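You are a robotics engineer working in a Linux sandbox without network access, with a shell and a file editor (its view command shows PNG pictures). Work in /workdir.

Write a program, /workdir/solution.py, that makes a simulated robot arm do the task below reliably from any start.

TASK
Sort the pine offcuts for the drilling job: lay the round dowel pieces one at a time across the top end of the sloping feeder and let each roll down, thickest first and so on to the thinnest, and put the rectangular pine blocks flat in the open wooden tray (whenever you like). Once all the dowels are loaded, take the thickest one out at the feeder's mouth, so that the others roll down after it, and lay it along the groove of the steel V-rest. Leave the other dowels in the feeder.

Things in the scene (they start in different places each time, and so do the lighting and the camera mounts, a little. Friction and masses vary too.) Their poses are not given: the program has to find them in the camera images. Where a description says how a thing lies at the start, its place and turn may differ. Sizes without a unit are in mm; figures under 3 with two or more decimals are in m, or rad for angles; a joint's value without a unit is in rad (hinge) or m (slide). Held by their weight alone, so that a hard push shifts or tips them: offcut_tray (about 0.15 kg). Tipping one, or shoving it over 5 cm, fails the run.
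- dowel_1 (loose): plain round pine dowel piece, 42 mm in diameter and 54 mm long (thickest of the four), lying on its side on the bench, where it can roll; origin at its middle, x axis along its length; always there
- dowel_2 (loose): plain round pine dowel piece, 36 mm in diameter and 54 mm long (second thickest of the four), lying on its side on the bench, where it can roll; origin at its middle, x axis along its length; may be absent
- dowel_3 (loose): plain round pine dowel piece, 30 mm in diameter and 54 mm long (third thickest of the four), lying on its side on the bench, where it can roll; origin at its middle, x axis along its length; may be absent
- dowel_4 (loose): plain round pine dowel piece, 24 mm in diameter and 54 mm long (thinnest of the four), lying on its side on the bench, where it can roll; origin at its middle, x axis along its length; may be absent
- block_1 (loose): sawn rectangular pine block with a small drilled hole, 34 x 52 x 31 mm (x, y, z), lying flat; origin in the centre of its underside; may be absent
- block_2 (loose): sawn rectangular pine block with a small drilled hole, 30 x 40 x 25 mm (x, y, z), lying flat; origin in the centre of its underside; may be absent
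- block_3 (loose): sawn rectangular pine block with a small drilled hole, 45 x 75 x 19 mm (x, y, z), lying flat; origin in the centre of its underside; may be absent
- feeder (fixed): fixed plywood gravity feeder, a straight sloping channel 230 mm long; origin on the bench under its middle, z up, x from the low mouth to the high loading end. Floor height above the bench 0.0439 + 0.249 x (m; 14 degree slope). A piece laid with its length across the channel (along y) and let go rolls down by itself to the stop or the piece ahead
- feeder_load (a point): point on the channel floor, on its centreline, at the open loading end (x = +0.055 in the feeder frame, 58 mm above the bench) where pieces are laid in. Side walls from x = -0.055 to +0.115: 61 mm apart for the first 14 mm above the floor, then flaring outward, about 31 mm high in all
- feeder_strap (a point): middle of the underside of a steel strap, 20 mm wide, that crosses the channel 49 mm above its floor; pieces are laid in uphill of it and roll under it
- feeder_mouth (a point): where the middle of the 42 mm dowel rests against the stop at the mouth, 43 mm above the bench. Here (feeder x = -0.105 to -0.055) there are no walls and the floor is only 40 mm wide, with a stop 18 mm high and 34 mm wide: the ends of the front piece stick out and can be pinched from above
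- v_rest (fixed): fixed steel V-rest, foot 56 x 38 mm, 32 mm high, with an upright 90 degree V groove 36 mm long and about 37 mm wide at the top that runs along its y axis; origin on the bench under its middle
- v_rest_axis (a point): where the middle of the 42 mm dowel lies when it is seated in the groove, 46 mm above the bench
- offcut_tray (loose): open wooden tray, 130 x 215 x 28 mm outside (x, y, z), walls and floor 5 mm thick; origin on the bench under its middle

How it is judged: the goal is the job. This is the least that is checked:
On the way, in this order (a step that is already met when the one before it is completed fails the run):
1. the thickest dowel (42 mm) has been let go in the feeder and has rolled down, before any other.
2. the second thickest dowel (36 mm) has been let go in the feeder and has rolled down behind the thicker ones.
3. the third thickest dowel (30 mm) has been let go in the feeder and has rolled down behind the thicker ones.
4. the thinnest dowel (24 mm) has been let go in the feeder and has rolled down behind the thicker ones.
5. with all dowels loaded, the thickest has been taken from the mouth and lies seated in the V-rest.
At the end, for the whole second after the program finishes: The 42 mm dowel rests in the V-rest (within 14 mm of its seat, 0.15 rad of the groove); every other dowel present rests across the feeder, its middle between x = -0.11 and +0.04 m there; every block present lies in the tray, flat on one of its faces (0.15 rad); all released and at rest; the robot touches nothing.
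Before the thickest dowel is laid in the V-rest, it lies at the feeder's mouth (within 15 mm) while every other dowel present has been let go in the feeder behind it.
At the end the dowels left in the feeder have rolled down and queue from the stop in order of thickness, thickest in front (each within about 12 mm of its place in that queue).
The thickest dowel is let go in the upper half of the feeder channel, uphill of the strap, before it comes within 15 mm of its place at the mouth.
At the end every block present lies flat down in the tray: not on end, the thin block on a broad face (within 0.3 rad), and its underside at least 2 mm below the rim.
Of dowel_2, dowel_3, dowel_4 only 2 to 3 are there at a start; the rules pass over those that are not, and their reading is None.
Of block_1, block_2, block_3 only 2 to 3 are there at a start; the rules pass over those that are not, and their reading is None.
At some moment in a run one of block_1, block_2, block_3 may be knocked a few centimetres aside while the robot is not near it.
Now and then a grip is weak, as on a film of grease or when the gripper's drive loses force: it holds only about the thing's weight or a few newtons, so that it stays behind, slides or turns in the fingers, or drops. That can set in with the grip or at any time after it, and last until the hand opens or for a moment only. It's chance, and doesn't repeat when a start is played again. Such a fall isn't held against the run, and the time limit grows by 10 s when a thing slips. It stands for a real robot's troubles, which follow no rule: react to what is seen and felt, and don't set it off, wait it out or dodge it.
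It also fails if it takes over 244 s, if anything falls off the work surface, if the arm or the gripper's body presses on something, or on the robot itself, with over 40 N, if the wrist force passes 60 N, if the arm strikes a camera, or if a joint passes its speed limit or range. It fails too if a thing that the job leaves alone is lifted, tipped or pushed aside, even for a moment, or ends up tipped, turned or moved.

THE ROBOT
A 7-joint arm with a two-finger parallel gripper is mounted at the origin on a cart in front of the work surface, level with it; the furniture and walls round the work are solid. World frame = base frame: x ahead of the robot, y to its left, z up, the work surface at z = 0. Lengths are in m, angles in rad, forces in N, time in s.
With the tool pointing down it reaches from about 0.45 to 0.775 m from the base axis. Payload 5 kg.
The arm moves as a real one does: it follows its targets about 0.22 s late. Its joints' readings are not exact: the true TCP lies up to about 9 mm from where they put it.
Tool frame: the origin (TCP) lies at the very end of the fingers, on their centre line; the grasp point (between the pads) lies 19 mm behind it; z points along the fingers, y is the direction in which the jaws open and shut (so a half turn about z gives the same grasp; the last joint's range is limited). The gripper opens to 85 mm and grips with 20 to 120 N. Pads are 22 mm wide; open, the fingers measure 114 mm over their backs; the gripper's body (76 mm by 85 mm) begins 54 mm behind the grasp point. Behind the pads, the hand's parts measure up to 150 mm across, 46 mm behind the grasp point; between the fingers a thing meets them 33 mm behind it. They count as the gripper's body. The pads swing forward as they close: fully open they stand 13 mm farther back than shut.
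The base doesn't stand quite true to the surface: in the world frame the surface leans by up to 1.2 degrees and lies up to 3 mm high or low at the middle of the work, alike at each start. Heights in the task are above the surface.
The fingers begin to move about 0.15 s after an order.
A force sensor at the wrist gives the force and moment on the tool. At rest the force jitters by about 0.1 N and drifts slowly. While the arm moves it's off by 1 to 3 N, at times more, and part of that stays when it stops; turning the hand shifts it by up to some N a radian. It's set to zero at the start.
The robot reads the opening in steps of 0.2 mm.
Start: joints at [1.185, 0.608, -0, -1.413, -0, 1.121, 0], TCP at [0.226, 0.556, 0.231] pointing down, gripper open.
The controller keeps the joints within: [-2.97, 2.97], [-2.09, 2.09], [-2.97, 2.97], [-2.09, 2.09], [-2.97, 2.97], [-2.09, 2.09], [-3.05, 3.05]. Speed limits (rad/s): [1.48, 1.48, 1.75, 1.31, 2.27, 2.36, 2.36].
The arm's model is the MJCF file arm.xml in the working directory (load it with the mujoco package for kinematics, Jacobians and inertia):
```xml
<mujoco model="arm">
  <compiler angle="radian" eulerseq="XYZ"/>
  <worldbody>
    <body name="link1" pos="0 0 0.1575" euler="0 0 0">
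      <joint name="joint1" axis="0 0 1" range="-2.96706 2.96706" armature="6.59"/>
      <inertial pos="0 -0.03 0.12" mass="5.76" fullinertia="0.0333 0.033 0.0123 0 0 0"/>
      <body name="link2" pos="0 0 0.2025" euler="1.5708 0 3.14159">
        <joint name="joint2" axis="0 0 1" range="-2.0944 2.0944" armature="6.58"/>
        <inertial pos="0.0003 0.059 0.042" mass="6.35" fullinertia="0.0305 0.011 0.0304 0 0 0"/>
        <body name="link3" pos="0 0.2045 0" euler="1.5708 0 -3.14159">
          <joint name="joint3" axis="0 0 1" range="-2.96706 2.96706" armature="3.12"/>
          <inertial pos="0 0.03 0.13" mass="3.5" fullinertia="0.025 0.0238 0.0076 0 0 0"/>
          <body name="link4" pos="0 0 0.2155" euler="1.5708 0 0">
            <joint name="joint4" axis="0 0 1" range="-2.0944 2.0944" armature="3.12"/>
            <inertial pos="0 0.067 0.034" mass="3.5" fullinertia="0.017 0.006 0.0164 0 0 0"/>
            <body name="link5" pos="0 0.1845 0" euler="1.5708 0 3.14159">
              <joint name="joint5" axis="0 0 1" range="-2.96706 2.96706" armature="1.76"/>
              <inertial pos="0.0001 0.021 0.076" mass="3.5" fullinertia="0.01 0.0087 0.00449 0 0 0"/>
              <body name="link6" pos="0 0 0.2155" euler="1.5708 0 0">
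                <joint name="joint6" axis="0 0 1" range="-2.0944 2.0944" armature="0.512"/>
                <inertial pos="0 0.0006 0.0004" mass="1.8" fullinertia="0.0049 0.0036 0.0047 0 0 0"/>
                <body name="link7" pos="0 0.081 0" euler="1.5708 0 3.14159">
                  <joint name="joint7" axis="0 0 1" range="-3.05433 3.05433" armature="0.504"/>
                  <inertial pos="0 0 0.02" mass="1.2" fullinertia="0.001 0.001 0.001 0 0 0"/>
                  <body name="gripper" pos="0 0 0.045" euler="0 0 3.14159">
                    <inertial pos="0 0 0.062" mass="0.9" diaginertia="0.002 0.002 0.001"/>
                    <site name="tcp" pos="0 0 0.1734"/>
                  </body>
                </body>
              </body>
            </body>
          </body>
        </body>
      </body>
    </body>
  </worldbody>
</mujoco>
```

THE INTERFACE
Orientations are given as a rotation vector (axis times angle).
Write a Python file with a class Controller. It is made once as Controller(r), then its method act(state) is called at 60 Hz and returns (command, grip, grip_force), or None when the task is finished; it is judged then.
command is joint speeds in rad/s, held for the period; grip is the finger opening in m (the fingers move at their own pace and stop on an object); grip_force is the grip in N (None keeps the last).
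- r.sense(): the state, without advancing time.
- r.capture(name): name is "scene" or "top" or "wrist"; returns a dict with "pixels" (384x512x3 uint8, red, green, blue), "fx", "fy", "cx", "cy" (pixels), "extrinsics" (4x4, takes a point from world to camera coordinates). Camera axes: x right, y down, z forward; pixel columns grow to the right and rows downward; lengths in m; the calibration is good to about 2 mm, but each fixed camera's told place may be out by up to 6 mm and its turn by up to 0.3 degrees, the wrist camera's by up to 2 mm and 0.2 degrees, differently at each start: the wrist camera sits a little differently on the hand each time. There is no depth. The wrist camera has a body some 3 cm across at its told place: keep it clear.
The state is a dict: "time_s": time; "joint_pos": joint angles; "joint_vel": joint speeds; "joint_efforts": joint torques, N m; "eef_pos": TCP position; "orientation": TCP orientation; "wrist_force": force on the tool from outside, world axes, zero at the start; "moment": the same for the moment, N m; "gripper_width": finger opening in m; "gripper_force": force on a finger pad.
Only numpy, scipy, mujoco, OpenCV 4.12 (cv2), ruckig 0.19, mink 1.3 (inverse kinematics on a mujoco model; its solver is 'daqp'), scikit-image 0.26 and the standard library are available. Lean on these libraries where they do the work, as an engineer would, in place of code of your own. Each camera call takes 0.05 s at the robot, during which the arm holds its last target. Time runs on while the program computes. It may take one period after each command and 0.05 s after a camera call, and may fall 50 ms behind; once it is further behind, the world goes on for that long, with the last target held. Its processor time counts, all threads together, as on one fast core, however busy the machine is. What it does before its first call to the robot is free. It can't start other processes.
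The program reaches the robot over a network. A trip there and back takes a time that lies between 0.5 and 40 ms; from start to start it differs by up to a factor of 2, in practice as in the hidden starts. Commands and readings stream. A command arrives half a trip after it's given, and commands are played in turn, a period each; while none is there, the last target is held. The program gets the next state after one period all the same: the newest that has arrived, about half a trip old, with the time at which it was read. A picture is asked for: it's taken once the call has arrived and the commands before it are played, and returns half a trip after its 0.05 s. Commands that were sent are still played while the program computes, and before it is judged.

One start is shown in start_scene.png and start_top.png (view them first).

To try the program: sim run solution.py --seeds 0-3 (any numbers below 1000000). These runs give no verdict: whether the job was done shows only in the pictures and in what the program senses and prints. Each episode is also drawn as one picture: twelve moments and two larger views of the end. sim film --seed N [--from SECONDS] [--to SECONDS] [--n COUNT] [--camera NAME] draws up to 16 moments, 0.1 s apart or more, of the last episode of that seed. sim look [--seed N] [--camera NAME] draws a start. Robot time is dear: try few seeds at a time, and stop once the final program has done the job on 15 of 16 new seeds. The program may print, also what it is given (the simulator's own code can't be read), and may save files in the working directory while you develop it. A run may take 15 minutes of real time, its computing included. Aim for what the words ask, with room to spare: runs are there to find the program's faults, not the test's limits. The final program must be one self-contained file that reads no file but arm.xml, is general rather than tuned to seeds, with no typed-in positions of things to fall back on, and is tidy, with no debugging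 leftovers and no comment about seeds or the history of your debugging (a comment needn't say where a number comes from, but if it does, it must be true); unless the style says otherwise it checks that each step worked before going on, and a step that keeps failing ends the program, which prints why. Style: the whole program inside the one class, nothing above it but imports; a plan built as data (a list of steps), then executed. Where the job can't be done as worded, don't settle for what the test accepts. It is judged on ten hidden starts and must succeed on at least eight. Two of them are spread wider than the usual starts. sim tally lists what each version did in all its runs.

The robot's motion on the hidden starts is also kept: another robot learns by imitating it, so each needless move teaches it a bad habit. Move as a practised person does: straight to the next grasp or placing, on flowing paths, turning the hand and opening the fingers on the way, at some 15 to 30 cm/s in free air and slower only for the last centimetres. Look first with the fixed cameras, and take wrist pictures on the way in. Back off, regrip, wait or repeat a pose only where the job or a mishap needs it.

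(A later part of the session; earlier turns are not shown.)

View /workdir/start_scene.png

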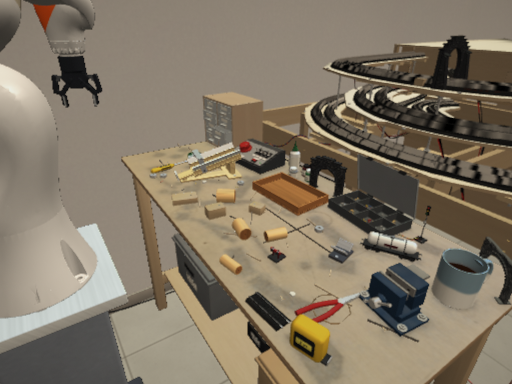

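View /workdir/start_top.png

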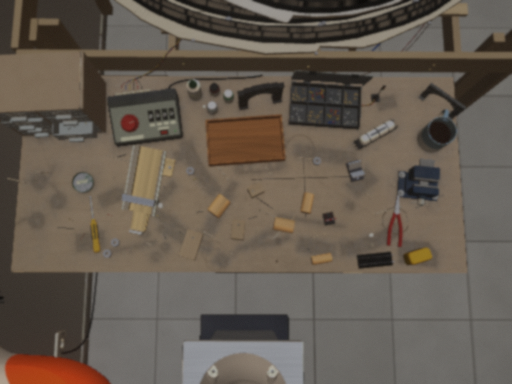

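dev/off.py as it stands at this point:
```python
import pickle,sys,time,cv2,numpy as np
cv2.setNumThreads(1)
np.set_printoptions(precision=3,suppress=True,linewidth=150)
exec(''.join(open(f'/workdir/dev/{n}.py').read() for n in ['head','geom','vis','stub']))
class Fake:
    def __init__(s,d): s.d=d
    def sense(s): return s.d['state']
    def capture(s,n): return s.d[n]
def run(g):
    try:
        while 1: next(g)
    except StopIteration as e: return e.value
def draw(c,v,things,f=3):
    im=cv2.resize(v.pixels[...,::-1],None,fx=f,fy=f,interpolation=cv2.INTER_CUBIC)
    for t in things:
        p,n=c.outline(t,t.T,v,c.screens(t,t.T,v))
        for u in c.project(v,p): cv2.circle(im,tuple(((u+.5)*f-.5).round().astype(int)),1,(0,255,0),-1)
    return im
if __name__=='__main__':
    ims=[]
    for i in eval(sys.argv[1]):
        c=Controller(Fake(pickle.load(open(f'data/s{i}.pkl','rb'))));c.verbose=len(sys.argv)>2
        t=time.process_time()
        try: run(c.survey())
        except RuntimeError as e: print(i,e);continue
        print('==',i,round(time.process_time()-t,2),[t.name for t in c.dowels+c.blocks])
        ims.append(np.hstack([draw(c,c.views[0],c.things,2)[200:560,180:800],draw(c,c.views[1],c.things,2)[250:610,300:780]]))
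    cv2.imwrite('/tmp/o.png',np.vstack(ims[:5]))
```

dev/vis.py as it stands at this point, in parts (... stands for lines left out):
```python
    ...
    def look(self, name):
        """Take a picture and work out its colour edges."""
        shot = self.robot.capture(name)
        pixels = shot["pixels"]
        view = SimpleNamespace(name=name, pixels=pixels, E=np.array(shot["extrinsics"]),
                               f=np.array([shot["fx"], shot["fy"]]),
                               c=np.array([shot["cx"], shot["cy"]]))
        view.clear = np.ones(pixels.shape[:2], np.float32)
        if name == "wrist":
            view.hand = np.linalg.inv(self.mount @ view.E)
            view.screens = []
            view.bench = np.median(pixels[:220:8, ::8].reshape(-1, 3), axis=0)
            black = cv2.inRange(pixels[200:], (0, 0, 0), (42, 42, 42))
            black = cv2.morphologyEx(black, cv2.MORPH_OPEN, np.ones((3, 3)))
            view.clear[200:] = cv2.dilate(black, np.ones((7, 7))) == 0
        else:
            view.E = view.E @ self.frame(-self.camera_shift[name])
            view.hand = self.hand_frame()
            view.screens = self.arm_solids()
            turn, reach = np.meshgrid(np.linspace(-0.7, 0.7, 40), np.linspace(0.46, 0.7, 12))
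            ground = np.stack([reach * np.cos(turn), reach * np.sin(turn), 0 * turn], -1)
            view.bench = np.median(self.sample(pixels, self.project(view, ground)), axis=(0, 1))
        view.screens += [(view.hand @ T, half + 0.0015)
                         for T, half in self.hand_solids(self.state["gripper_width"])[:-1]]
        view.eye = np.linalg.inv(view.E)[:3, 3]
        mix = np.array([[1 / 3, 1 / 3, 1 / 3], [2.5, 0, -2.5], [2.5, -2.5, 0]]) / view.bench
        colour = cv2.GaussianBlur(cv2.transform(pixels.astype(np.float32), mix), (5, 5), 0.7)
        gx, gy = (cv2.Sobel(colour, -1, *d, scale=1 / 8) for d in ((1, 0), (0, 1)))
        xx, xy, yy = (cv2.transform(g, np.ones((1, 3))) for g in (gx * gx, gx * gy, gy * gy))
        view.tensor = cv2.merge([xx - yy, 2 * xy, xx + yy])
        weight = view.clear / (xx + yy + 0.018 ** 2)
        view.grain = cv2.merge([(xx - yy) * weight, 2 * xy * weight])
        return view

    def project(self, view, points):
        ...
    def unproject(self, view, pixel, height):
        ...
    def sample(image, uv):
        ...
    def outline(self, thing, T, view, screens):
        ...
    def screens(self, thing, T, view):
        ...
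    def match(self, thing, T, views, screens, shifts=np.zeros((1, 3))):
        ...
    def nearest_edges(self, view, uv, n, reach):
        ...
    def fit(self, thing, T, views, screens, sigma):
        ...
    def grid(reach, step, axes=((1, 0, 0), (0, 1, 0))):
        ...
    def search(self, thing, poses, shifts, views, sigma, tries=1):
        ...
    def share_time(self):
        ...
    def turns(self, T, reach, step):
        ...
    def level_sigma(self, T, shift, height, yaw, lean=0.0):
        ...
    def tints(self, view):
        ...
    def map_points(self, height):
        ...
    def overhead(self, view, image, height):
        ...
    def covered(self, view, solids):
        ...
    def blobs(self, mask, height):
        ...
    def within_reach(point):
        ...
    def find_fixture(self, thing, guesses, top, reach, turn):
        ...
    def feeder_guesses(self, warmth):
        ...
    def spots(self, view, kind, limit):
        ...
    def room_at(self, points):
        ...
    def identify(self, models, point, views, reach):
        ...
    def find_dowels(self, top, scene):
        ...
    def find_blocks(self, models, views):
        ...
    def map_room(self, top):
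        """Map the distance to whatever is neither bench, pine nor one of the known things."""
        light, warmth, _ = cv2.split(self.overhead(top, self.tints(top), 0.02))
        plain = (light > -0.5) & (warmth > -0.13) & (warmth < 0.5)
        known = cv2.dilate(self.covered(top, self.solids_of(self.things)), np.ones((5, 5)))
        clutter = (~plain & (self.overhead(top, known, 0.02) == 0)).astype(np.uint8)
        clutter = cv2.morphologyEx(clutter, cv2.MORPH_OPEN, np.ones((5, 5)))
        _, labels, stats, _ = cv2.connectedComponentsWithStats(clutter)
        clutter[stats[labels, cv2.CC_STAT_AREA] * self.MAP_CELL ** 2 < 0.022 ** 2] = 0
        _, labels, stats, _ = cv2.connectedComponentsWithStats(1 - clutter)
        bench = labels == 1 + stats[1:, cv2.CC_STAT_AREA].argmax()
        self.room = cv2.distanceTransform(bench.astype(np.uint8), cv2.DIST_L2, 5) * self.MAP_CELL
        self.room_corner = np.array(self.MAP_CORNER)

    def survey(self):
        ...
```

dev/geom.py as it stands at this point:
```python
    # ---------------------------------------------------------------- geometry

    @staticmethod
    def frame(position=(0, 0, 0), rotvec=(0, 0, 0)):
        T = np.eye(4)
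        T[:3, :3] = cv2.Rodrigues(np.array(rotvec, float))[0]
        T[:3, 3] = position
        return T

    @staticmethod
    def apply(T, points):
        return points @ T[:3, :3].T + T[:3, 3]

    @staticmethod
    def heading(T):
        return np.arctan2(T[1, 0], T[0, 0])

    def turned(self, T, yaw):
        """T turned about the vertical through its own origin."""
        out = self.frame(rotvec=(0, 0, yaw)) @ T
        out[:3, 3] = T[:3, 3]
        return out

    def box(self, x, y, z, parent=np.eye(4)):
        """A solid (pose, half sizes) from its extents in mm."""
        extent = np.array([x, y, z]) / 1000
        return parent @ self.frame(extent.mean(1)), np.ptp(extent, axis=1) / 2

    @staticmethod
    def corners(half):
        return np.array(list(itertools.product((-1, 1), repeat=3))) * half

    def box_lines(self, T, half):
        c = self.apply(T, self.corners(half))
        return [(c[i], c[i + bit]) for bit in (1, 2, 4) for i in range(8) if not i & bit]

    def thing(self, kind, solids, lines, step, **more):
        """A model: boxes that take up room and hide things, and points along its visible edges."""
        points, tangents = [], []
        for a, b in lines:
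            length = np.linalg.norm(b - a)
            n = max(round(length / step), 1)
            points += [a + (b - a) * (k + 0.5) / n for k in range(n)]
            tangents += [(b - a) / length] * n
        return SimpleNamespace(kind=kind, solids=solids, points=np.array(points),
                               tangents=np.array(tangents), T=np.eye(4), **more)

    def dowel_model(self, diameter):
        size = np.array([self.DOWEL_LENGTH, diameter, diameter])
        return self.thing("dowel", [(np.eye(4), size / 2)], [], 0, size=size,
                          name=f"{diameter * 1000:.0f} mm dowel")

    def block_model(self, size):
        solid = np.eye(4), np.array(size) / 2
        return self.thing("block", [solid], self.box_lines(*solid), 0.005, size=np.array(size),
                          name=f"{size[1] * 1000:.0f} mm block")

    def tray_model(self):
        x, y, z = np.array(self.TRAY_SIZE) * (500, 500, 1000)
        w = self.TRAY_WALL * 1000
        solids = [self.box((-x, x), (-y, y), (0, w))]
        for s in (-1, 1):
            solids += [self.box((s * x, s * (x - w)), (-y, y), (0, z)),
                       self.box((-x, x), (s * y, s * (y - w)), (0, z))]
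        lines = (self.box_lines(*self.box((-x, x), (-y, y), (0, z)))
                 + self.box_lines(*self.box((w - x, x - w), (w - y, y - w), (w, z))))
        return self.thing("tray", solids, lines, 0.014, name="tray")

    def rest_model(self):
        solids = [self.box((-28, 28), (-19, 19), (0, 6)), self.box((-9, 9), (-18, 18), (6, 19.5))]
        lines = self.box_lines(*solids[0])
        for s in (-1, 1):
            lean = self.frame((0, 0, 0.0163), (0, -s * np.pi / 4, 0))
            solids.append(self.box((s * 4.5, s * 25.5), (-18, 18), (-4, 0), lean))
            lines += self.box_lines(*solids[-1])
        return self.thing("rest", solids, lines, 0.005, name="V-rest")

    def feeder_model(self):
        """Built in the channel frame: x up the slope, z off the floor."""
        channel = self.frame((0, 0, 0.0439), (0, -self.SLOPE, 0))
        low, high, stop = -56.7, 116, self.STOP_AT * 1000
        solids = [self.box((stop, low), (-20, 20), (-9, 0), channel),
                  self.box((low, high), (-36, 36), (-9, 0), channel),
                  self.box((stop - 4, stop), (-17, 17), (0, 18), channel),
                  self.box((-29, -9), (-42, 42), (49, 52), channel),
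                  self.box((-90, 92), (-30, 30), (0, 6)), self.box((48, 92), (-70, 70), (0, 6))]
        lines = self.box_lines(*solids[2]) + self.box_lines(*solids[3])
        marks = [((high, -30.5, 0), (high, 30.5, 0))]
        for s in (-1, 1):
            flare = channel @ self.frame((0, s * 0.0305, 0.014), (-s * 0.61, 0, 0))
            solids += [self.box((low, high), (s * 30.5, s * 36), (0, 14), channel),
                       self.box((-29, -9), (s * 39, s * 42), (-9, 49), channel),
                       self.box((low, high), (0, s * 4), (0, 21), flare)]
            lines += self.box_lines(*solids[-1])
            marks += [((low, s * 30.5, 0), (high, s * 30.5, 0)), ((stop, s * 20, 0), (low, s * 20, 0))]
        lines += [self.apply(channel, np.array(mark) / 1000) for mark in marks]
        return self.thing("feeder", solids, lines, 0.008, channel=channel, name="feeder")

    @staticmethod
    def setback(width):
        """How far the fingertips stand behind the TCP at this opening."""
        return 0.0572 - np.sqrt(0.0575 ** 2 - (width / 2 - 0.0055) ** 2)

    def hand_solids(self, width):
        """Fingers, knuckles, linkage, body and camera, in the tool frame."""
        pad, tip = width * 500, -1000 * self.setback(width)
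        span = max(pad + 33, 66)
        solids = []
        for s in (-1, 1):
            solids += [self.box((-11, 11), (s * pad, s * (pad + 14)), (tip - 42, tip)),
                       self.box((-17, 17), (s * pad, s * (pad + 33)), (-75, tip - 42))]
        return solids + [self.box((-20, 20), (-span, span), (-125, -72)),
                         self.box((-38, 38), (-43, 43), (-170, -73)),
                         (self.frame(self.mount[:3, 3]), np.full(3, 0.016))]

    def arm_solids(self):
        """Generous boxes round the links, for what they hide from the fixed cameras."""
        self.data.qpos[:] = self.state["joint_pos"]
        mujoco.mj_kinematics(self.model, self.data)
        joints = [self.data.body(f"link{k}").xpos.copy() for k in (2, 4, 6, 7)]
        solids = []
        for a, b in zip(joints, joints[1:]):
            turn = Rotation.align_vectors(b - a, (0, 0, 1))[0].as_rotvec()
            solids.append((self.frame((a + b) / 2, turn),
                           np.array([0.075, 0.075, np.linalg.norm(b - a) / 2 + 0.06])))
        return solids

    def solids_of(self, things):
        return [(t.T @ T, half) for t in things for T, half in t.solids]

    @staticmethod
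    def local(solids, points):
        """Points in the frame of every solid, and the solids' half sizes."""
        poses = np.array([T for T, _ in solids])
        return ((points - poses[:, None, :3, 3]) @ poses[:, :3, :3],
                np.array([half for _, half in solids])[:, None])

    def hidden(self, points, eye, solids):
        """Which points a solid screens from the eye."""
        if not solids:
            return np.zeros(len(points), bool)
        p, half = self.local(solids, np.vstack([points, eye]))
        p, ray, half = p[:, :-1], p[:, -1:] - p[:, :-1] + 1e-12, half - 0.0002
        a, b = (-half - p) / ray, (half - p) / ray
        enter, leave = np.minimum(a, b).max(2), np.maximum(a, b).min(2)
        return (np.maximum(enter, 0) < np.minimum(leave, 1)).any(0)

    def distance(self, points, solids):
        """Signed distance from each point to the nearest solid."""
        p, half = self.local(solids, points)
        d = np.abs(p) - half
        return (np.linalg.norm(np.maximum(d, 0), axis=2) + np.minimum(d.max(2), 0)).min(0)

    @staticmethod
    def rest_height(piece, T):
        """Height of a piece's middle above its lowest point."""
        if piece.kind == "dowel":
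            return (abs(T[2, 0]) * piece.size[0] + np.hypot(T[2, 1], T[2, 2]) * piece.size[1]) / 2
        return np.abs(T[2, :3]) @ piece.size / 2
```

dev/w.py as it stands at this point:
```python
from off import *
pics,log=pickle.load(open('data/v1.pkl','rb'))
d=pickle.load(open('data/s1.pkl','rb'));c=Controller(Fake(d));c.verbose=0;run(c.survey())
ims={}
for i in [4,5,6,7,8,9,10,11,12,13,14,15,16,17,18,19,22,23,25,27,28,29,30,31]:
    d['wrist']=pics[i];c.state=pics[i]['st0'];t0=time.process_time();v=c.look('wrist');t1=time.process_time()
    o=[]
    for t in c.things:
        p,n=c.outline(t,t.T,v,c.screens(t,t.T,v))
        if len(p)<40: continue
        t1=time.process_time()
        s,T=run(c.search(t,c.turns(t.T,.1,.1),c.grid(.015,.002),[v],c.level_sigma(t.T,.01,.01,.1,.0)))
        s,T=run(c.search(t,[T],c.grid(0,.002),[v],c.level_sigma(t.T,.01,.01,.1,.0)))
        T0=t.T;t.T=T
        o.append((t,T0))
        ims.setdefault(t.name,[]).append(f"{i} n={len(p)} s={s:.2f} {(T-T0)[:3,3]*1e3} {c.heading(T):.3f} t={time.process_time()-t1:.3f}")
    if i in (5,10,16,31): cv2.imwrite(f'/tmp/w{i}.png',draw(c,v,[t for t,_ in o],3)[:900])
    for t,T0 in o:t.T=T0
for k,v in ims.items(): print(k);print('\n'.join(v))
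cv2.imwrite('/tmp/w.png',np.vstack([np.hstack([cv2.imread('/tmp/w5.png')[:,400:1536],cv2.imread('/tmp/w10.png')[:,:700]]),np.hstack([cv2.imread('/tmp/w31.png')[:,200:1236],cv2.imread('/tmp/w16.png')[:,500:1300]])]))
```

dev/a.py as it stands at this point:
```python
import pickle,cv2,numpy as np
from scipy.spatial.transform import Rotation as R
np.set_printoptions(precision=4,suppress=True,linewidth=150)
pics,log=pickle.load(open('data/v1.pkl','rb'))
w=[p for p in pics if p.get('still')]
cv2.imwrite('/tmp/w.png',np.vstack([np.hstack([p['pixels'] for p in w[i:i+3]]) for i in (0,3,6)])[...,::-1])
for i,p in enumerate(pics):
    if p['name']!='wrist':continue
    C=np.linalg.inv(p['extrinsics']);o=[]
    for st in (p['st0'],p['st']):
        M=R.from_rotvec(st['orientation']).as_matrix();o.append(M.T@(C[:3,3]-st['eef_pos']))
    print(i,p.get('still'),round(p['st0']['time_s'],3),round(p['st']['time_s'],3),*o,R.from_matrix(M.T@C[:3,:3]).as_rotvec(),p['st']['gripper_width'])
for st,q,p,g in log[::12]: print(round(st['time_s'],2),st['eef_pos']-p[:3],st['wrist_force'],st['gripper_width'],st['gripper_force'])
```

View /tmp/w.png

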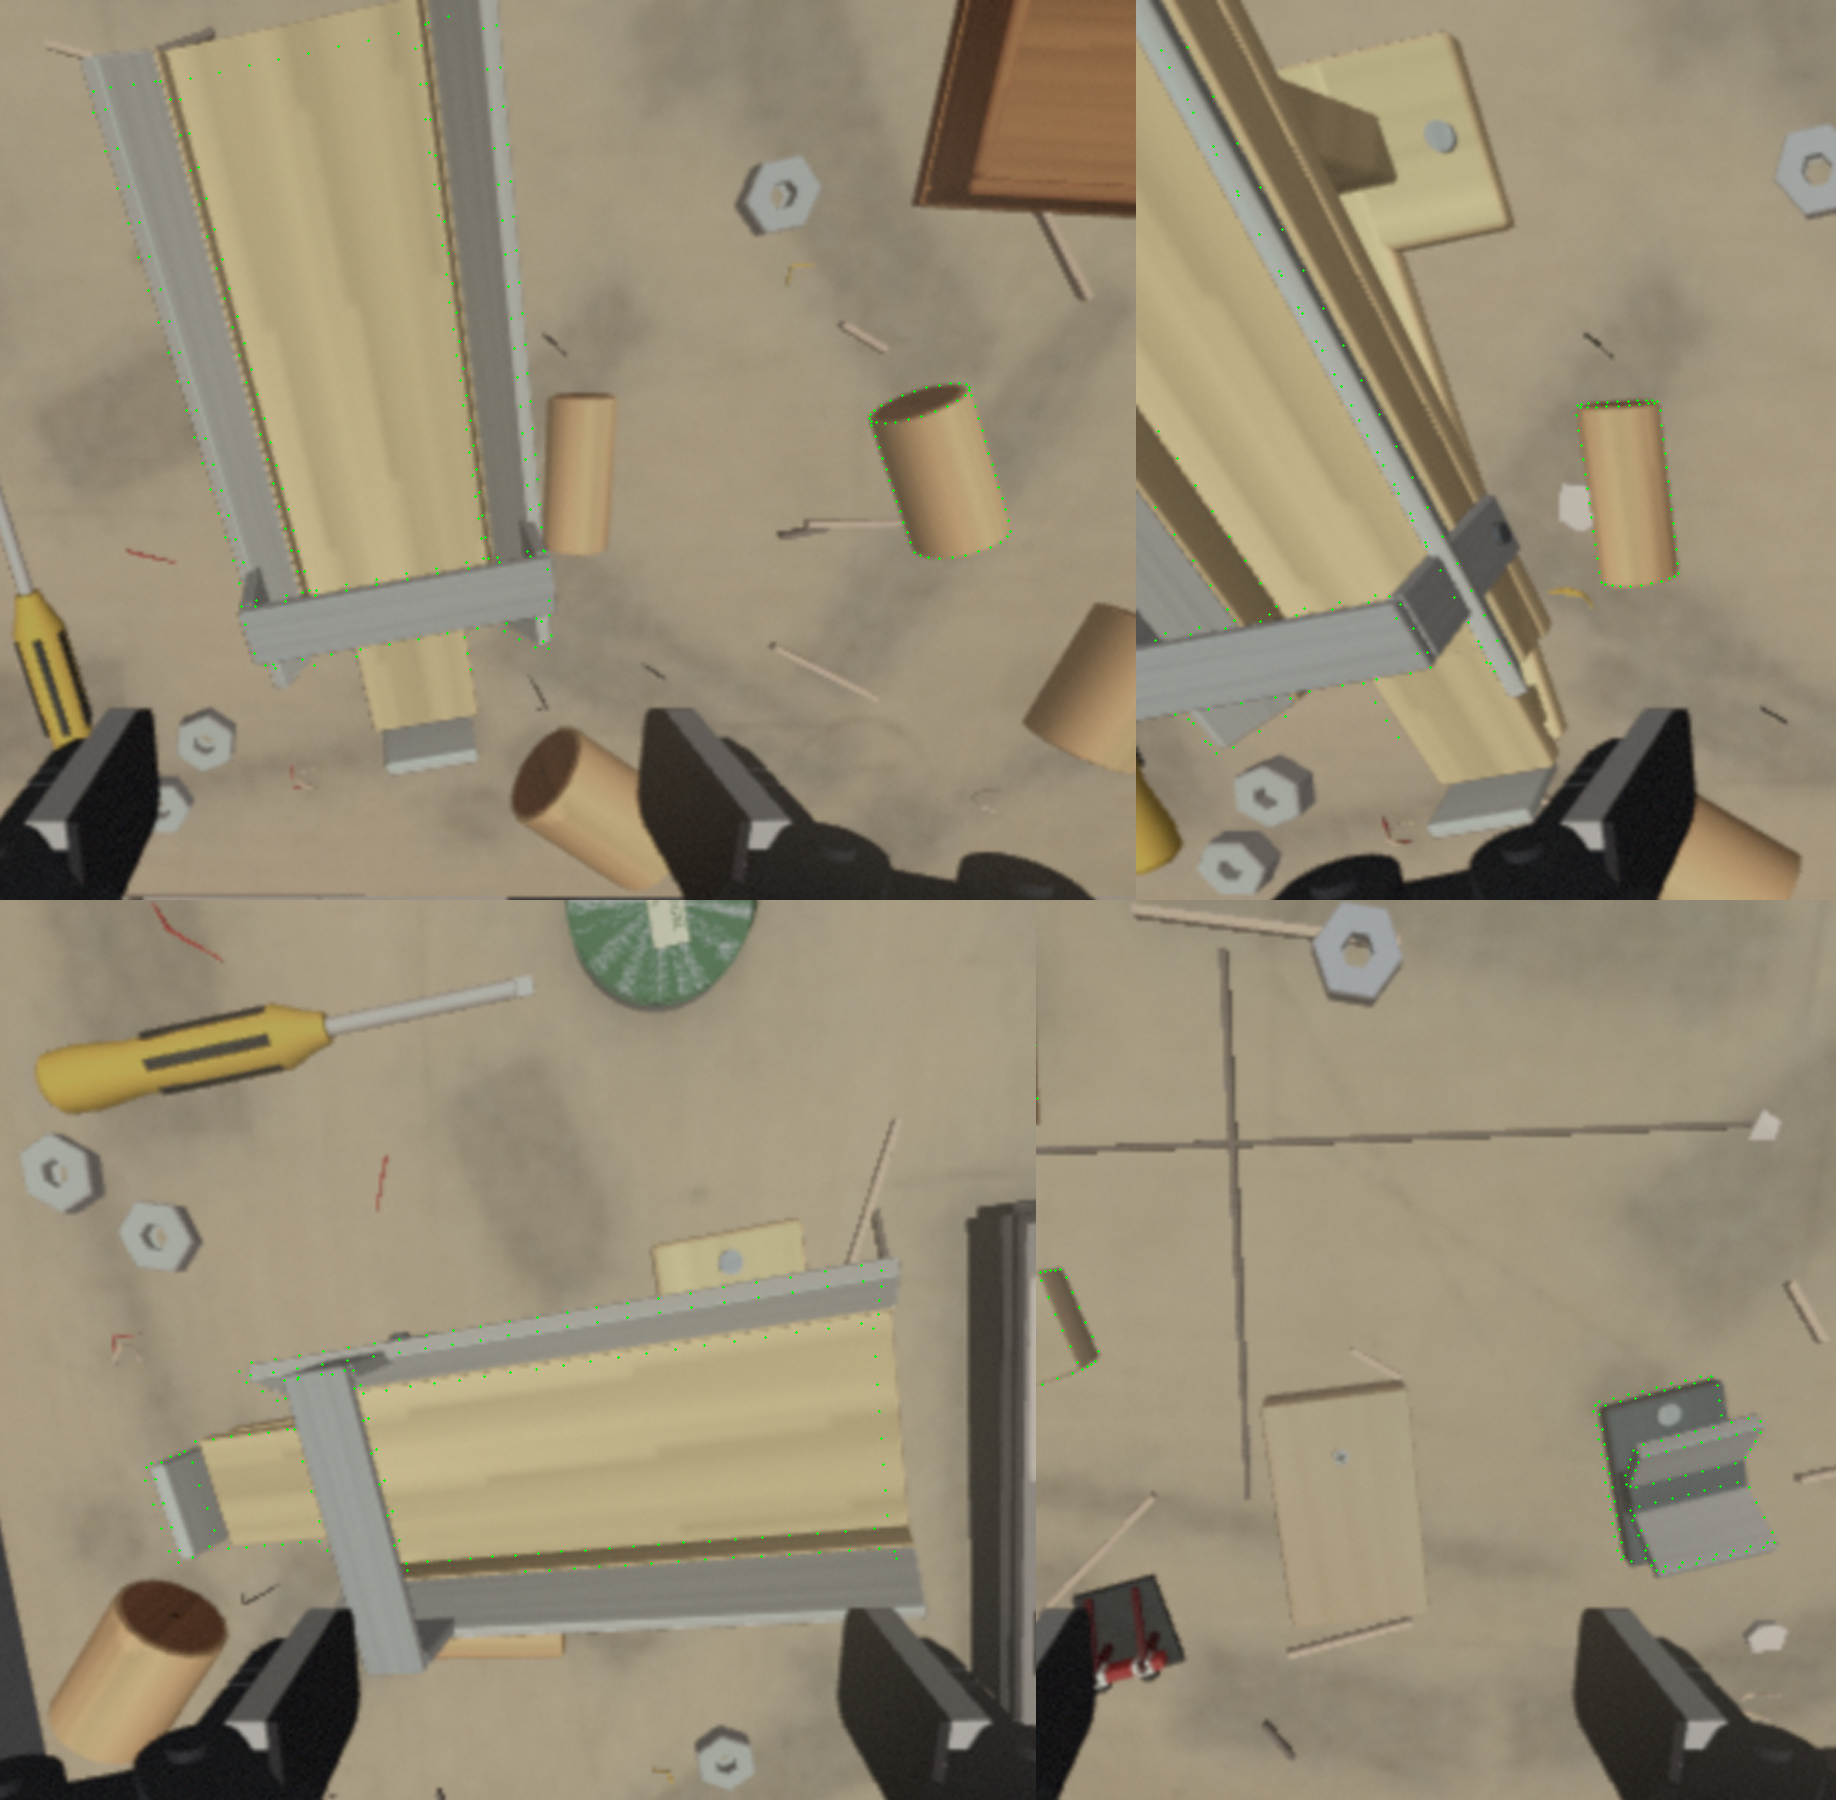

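```bash
cd /workdir; cat > dev/ba.py <<'E'
import pickle,cv2,numpy as np,mujoco
from scipy.optimize import least_squares
from scipy.spatial.transform import Rotation as R
np.set_printoptions(precision=4,suppress=True,linewidth=150)
pics,log=pickle.load(open('data/v1.pkl','rb'))
W=[p for p in pics[4:32] if p['name']=='wrist' and abs(p['st0']['time_s']-12.358)>.01]
f=W[0]['fx'];c=np.array([W[0]['cx'],W[0]['cy']]);K=np.array([[f,0,c[0]],[0,f,c[1]],[0,0,1]])
G=[cv2.cvtColor(p['pixels'],cv2.COLOR_RGB2GRAY) for p in W]
H=[K@p['extrinsics'][:3][:,[0,1,3]] for p in W]
obs=[]
for i in range(len(W)):
  m=(cv2.erode(G[i],np.ones((21,21)))>60).astype('u1')
  pts=cv2.goodFeaturesToTrack(G[i],150,.01,12,mask=m)
  for j in range(len(W)):
    if j==i: continue
    Hij=H[j]@np.linalg.inv(H[i]);w=cv2.warpPerspective(G[j],Hij,(512,384),flags=cv2.WARP_INVERSE_MAP|cv2.INTER_CUBIC)
    q,st,er=cv2.calcOpticalFlowPyrLK(G[i],w,pts,None,winSize=(15,15),maxLevel=1)
    b,st2,_=cv2.calcOpticalFlowPyrLK(w,G[i],q,None,winSize=(15,15),maxLevel=1)
    ok=(st[:,0]>0)&(st2[:,0]>0)&(er[:,0]<5)&(np.linalg.norm(b-pts,axis=2)[:,0]<.2)&(np.linalg.norm(q-pts,axis=2)[:,0]<6)
    q=cv2.perspectiveTransform(q,Hij)
    for a,bb in zip(pts[ok,0],q[ok,0]):
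        if 8<bb[0]<504 and 8<bb[1]<376: obs.append((i,j,*a,*bb))
obs=np.array(obs);print(len(obs));I=obs[:,0].astype(int);J=obs[:,1].astype(int)
m=mujoco.MjModel.from_xml_path('arm.xml');d=mujoco.MjData(m)
def fk(q):
    d.qpos[:]=q;mujoco.mj_kinematics(m,d);T=np.eye(4);T[:3,:3]=d.site_xmat[0].reshape(3,3);T[:3,3]=d.site_xpos[0];return T
Q=[p['st0']['joint_pos'] for p in W];C0=[np.linalg.inv(p['extrinsics']) for p in W]
def res(x,free):
    x=x*free;k1,fs,dc,mo,jo,pl=x[0],x[1],x[2:4],x[4:10],x[10:17],x[17:20]
    D=np.eye(4);D[:3,:3]=R.from_rotvec(mo[3:]).as_matrix();D[:3,3]=mo[:3]
    C=np.array([fk(q+jo)@np.linalg.inv(fk(q))@c0@D for q,c0 in zip(Q,C0)])
    def g(idx,uv):
        n=(uv-c-dc*100)/(f*(1+fs));r2=(n**2).sum(1,keepdims=True);n=n*(1+k1*r2+x[20]*r2**2)
        r=np.einsum('nij,nj->ni',C[idx,:3,:3],np.c_[n,np.ones(len(n))]);o=C[idx,:3,3]
        N=np.array([-pl[1],-pl[2],1]);t=(pl[0]-.5*pl[1]-o@N)/(r@N);return (o+r*t[:,None])[:,:2]
    return np.r_[(g(I,obs[:,2:4])-g(J,obs[:,4:6])).ravel()*1e3,x[4:7]/.001,x[7:10]/.002,jo/.003]
for name,idx in [('plane',[17,18,19]),('nolens',range(4,20)),('k1',[0,*range(4,20)]),('k1 f',[0,1,*range(4,20)]),('all',range(21))]:
    free=np.zeros(21);free[list(idx)]=1
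    s=least_squares(res,np.zeros(21),args=(free,),loss='cauchy',f_scale=.4,x_scale=.01)
    print(name,np.median(np.abs(s.fun)),s.cost,'\n',s.x*free)
E
python dev/ba.py
```

```text
3164
plane 0.4571980375049911 704.8891048627848 
 [ 0.     -0.      0.      0.     -0.     -0.      0.      0.      0.      0.     -0.      0.     -0.      0.      0.      0.      0.      0.0028
  0.0315 -0.0047  0.    ]
nolens 0.2975002310208197 538.178873143039 
 [ 0.      0.     -0.      0.      0.0003 -0.0002 -0.0031  0.0009  0.0006 -0.     -0.0003  0.0208  0.0041 -0.0004  0.0061 -0.0005 -0.008  -0.0022
 -0.0051  0.0069  0.    ]
k1 0.30004072023037676 534.8284812404353 
 [-0.004  -0.     -0.      0.      0.0003 -0.0008 -0.0001  0.0021  0.0006 -0.     -0.0003  0.0231  0.0041  0.0011  0.0058  0.0009 -0.0078 -0.0064
 -0.0061  0.0067  0.    ]
k1 f 0.30000675092550777 532.7430026978974 
 [-0.0048  0.0111  0.      0.      0.     -0.0016 -0.      0.001   0.0016 -0.0053 -0.0003  0.0304  0.005   0.005   0.0039  0.0027 -0.0005 -0.0118
 -0.0092  0.0074  0.    ]
all 0.2975093072364876 532.0632752475381 
 [-0.004   0.012  -0.004   0.0077  0.0001 -0.0002 -0.0038 -0.0001 -0.0002 -0.0002 -0.0003  0.0318  0.0051  0.0058  0.0033  0.0027 -0.0051 -0.0086
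 -0.0104  0.0075 -0.0008]
```

```bash
cd /workdir; python - <<'E'
s=open('dev/vis.py').read()
s=s.replace('''            view.screens = []
''','''            view.screens = self.placed(view.hand, self.hand_solids(self.state["gripper_width"])[:2], 0.001)
''').replace('''            view.screens = self.arm_solids()
''','''            view.screens = self.arm_solids() + self.placed(
                view.hand, self.hand_solids(self.state["gripper_width"]), 0.01)
''').replace('''        view.screens += [(view.hand @ T, half + 0.0015)
                         for T, half in self.hand_solids(self.state["gripper_width"])[:-1]]
''','')
s=s.replace('''        _, labels, stats, _ = cv2.connectedComponentsWithStats(1 - clutter)''','''        _, labels, stats, _ = cv2.connectedComponentsWithStats(1 - clutter)''')
open('dev/vis.py','w').write(s)
s=open('dev/geom.py').read()
s=s.replace('''        solids = []
        for s in (-1, 1):
            solids += [self.box((-11, 11), (s * pad, s * (pad + 14)), (tip - 42, tip)),
                       self.box((-17, 17), (s * pad, s * (pad + 33)), (-75, tip - 42))]
''','''        solids = [self.box((-11, 11), (s * pad, s * (pad + 13)), (tip - 42, tip)) for s in (-1, 1)]
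        solids += [self.box((-17, 17), (s * pad, s * (pad + 33)), (-75, tip - 42)) for s in (-1, 1)]
''')
s=s.replace('''    def solids_of(self, things):
        return [(t.T @ T, half) for t in things for T, half in t.solids]
''','''    @staticmethod
    def placed(pose, solids, margin=0.0):
        return [(pose @ T, half + margin) for T, half in solids]

    def solids_of(self, things):
        return [solid for t in things for solid in self.placed(t.T, t.solids)]
''')
open('dev/geom.py','w').write(s)
E
cat > dev/cal.py <<'E'
from off import *
pics,log=pickle.load(open('data/v1.pkl','rb'))
d=pickle.load(open('data/s1.pkl','rb'));c=Controller(Fake(d));c.verbose=0;run(c.survey())
def feeder(p):
    self=c;low,high,s0,sw,sy,sn,fa,fl,ft,fy,fn,st,fhigh=p
    channel = self.frame((0, 0, 0.0439), (0, -self.SLOPE, 0));stop=-108.8
    solids = [self.box((stop, low), (-20, 20), (-9, 0), channel),self.box((low, high), (-36, 36), (-9, 0), channel),
              self.box((stop - st, stop), (-17, 17), (0, 18), channel),self.box((s0, s0+sw), (-sy, sy), (49, sn), channel)]
    lines = self.box_lines(*solids[2]) + self.box_lines(*solids[3])
    marks = [((high, -30.5, 0), (high, 30.5, 0))]
    for s in (-1, 1):
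        flare = channel @ self.frame((0, s * fy/1e3, fn/1e3), (-s * np.radians(fa), 0, 0))
        solids += [self.box((low, high), (s * 30.5, s * 36), (0, 14), channel),self.box((s0, s0+sw), (s * (sy-3), s * sy), (-9, 49), channel),
                   self.box((low, fhigh), (0, s * ft), (0, fl), flare)]
        lines += self.box_lines(*solids[-1])
        marks += [((low, s * 30.5, 0), (high, s * 30.5, 0)), ((stop, s * 20, 0), (low, s * 20, 0))]
    lines += [self.apply(channel, np.array(mark) / 1000) for mark in marks]
    return self.thing("feeder", solids, lines, 0.004)
def rest(p):
    self=c;fh,a,b,th,hy,fy=p
    solids = [self.box((-28, 28), (-fy, fy), (0, fh)), self.box((-9, 9), (-18, 18), (6, 19.))]
    lines = self.box_lines(*solids[0])
    for s in (-1, 1):
        lean = self.frame((0, 0, 0.0163), (0, -s * np.pi / 4, 0))
        solids.append(self.box((s * a, s * b), (-hy, hy), (-th, 0), lean))
        lines += self.box_lines(*solids[-1])
    return self.thing("rest", solids, lines, 0.003)
def cal(make,p,T0,ids,names,tag):
    V=[];Ts=[]
    for i in ids:
        d['wrist']=pics[i];c.state=pics[i]['st0'];V.append(c.look('wrist'))
    c.things=[];m=make(p);sig=[.01,.01,.01,.01,.01,.05]
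    Ts=[run(c.search(m,c.turns(T0,.04,.02),c.grid(.015,.001),[v],sig))[1] for v in V]
    def ev(p,keep=False):
        m=make(p);r=[c.fit(m,T,[v],[v.screens],sig) for v,T in zip(V,Ts)]
        if keep: Ts[:]=[T for _,T in r]
        return np.mean([s for s,_ in r])
    p=np.array(p,float)
    for st in (2,1,1,.5):
        for k in range(len(p)):
            o=np.array([0,-2,-1,1,2])*st;sc=[ev(p+np.eye(len(p))[k]*x) for x in o];p[k]+=o[np.argmax(sc)];s=ev(p,True)
        print(round(s,3),dict(zip(names.split(),p.tolist())))
    m=make(p);ims=[]
    for i,v,T in zip(ids,V,Ts): print(i,(T-T0)[:3,3]*1e3,Rotation.from_matrix(T[:3,:3]).as_rotvec());m.T=T;ims.append(draw(c,v,[m],3))
    return ims
f,r=c.feeder.T.copy(),c.rest.T.copy()
a=cal(feeder,[-58,120,-29,20,42,52,35,21,4,30.5,14,4,120],c.frame((.007,-.004,0))@f,[4,5,6,7,8,9,10,29,30,31],'low high s0 sw sy sn fa fl ft fy fn st fhigh','f')
b=cal(rest,[6,4.5,25.5,4,18,19],c.frame((.007,-.014,0))@r,[15,16,17,18,19,22,23],'fh a b th hy fy','r')
cv2.imwrite('/tmp/w.png',np.vstack([np.hstack([a[1][:800,400:1100],a[6][:800,:700]]),np.hstack([a[-1][200:900,300:1200],b[-1][200:900,300:800]])]))
E
export OMP_NUM_THREADS=1 OPENBLAS_NUM_THREADS=1; python dev/cal.py
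```

View /tmp/w.png

```text
0.745 {'low': -54.0, 'high': 120.0, 's0': -29.0, 'sw': 18.0, 'sy': 44.0, 'sn': 50.0, 'fa': 31.0, 'fl': 19.0, 'ft': 0.0, 'fy': 30.5, 'fn': 14.0, 'st': 0.0, 'fhigh': 120.0}
0.781 {'low': -56.0, 'high': 120.0, 's0': -29.0, 'sw': 19.0, 'sy': 43.0, 'sn': 49.0, 'fa': 31.0, 'fl': 19.0, 'ft': 0.0, 'fy': 30.5, 'fn': 14.0, 'st': 0.0, 'fhigh': 119.0}
0.794 {'low': -56.0, 'high': 120.0, 's0': -31.0, 'sw': 19.0, 'sy': 43.0, 'sn': 49.0, 'fa': 31.0, 'fl': 19.0, 'ft': 0.0, 'fy': 30.5, 'fn': 14.0, 'st': 0.0, 'fhigh': 119.0}
0.802 {'low': -55.5, 'high': 119.5, 's0': -31.0, 'sw': 19.0, 'sy': 43.0, 'sn': 49.0, 'fa': 31.0, 'fl': 19.0, 'ft': 0.0, 'fy': 30.5, 'fn': 14.5, 'st': 0.0, 'fhigh': 118.5}
4 [ 3.144 -0.013  3.555] [ 0.002 -0.034  0.183]
5 [ 0.087 -0.221  3.448] [0.003 0.003 0.184]
6 [1.709 0.303 1.959] [ 0.011 -0.032  0.186]
7 [-0.371 -0.107  3.897] [ 0.006 -0.01   0.184]
8 [0.03  0.173 4.47 ] [0.014 0.006 0.193]
9 [1.291 1.118 0.622] [ 0.013 -0.028  0.182]
10 [2.797 0.117 1.959] [ 0.009 -0.028  0.183]
29 [ 0.971 -4.681  1.27 ] [-0.018  0.006  0.188]
30 [ 3.175 -3.399  2.026] [-0.013 -0.033  0.18 ]
31 [ 2.903 -4.128  1.337] [-0.022 -0.031  0.177]
0.763 {'fh': 2.0, 'a': 6.5, 'b': 27.5, 'th': 4.0, 'hy': 18.0, 'fy': 19.0}
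0.762 {'fh': 2.0, 'a': 6.5, 'b': 27.5, 'th': 4.0, 'hy': 18.0, 'fy': 19.0}
0.763 {'fh': 2.0, 'a': 6.5, 'b': 27.5, 'th': 4.0, 'hy': 18.0, 'fy': 19.0}
0.772 {'fh': 1.5, 'a': 6.5, 'b': 28.0, 'th': 4.0, 'hy': 18.0, 'fy': 19.5}
15 [ -2.55   -6.237 -12.116] [-0.064 -0.01   0.269]
16 [ -2.521  -4.569 -11.299] [-0.05  -0.005  0.266]
17 [ -3.533  -3.43  -11.524] [-0.03   0.003  0.26 ]
18 [-5.458  1.311 -9.866] [-0.005  0.019  0.264]
19 [ -6.3     2.023 -10.687] [0.005 0.021 0.265]
22 [-2.985 -2.246 -8.53 ] [-0.024  0.012  0.256]
23 [-1.122 -2.511 -7.547] [-0.027  0.007  0.257]
<string>:80: RuntimeWarning: invalid value encountered in divide
```

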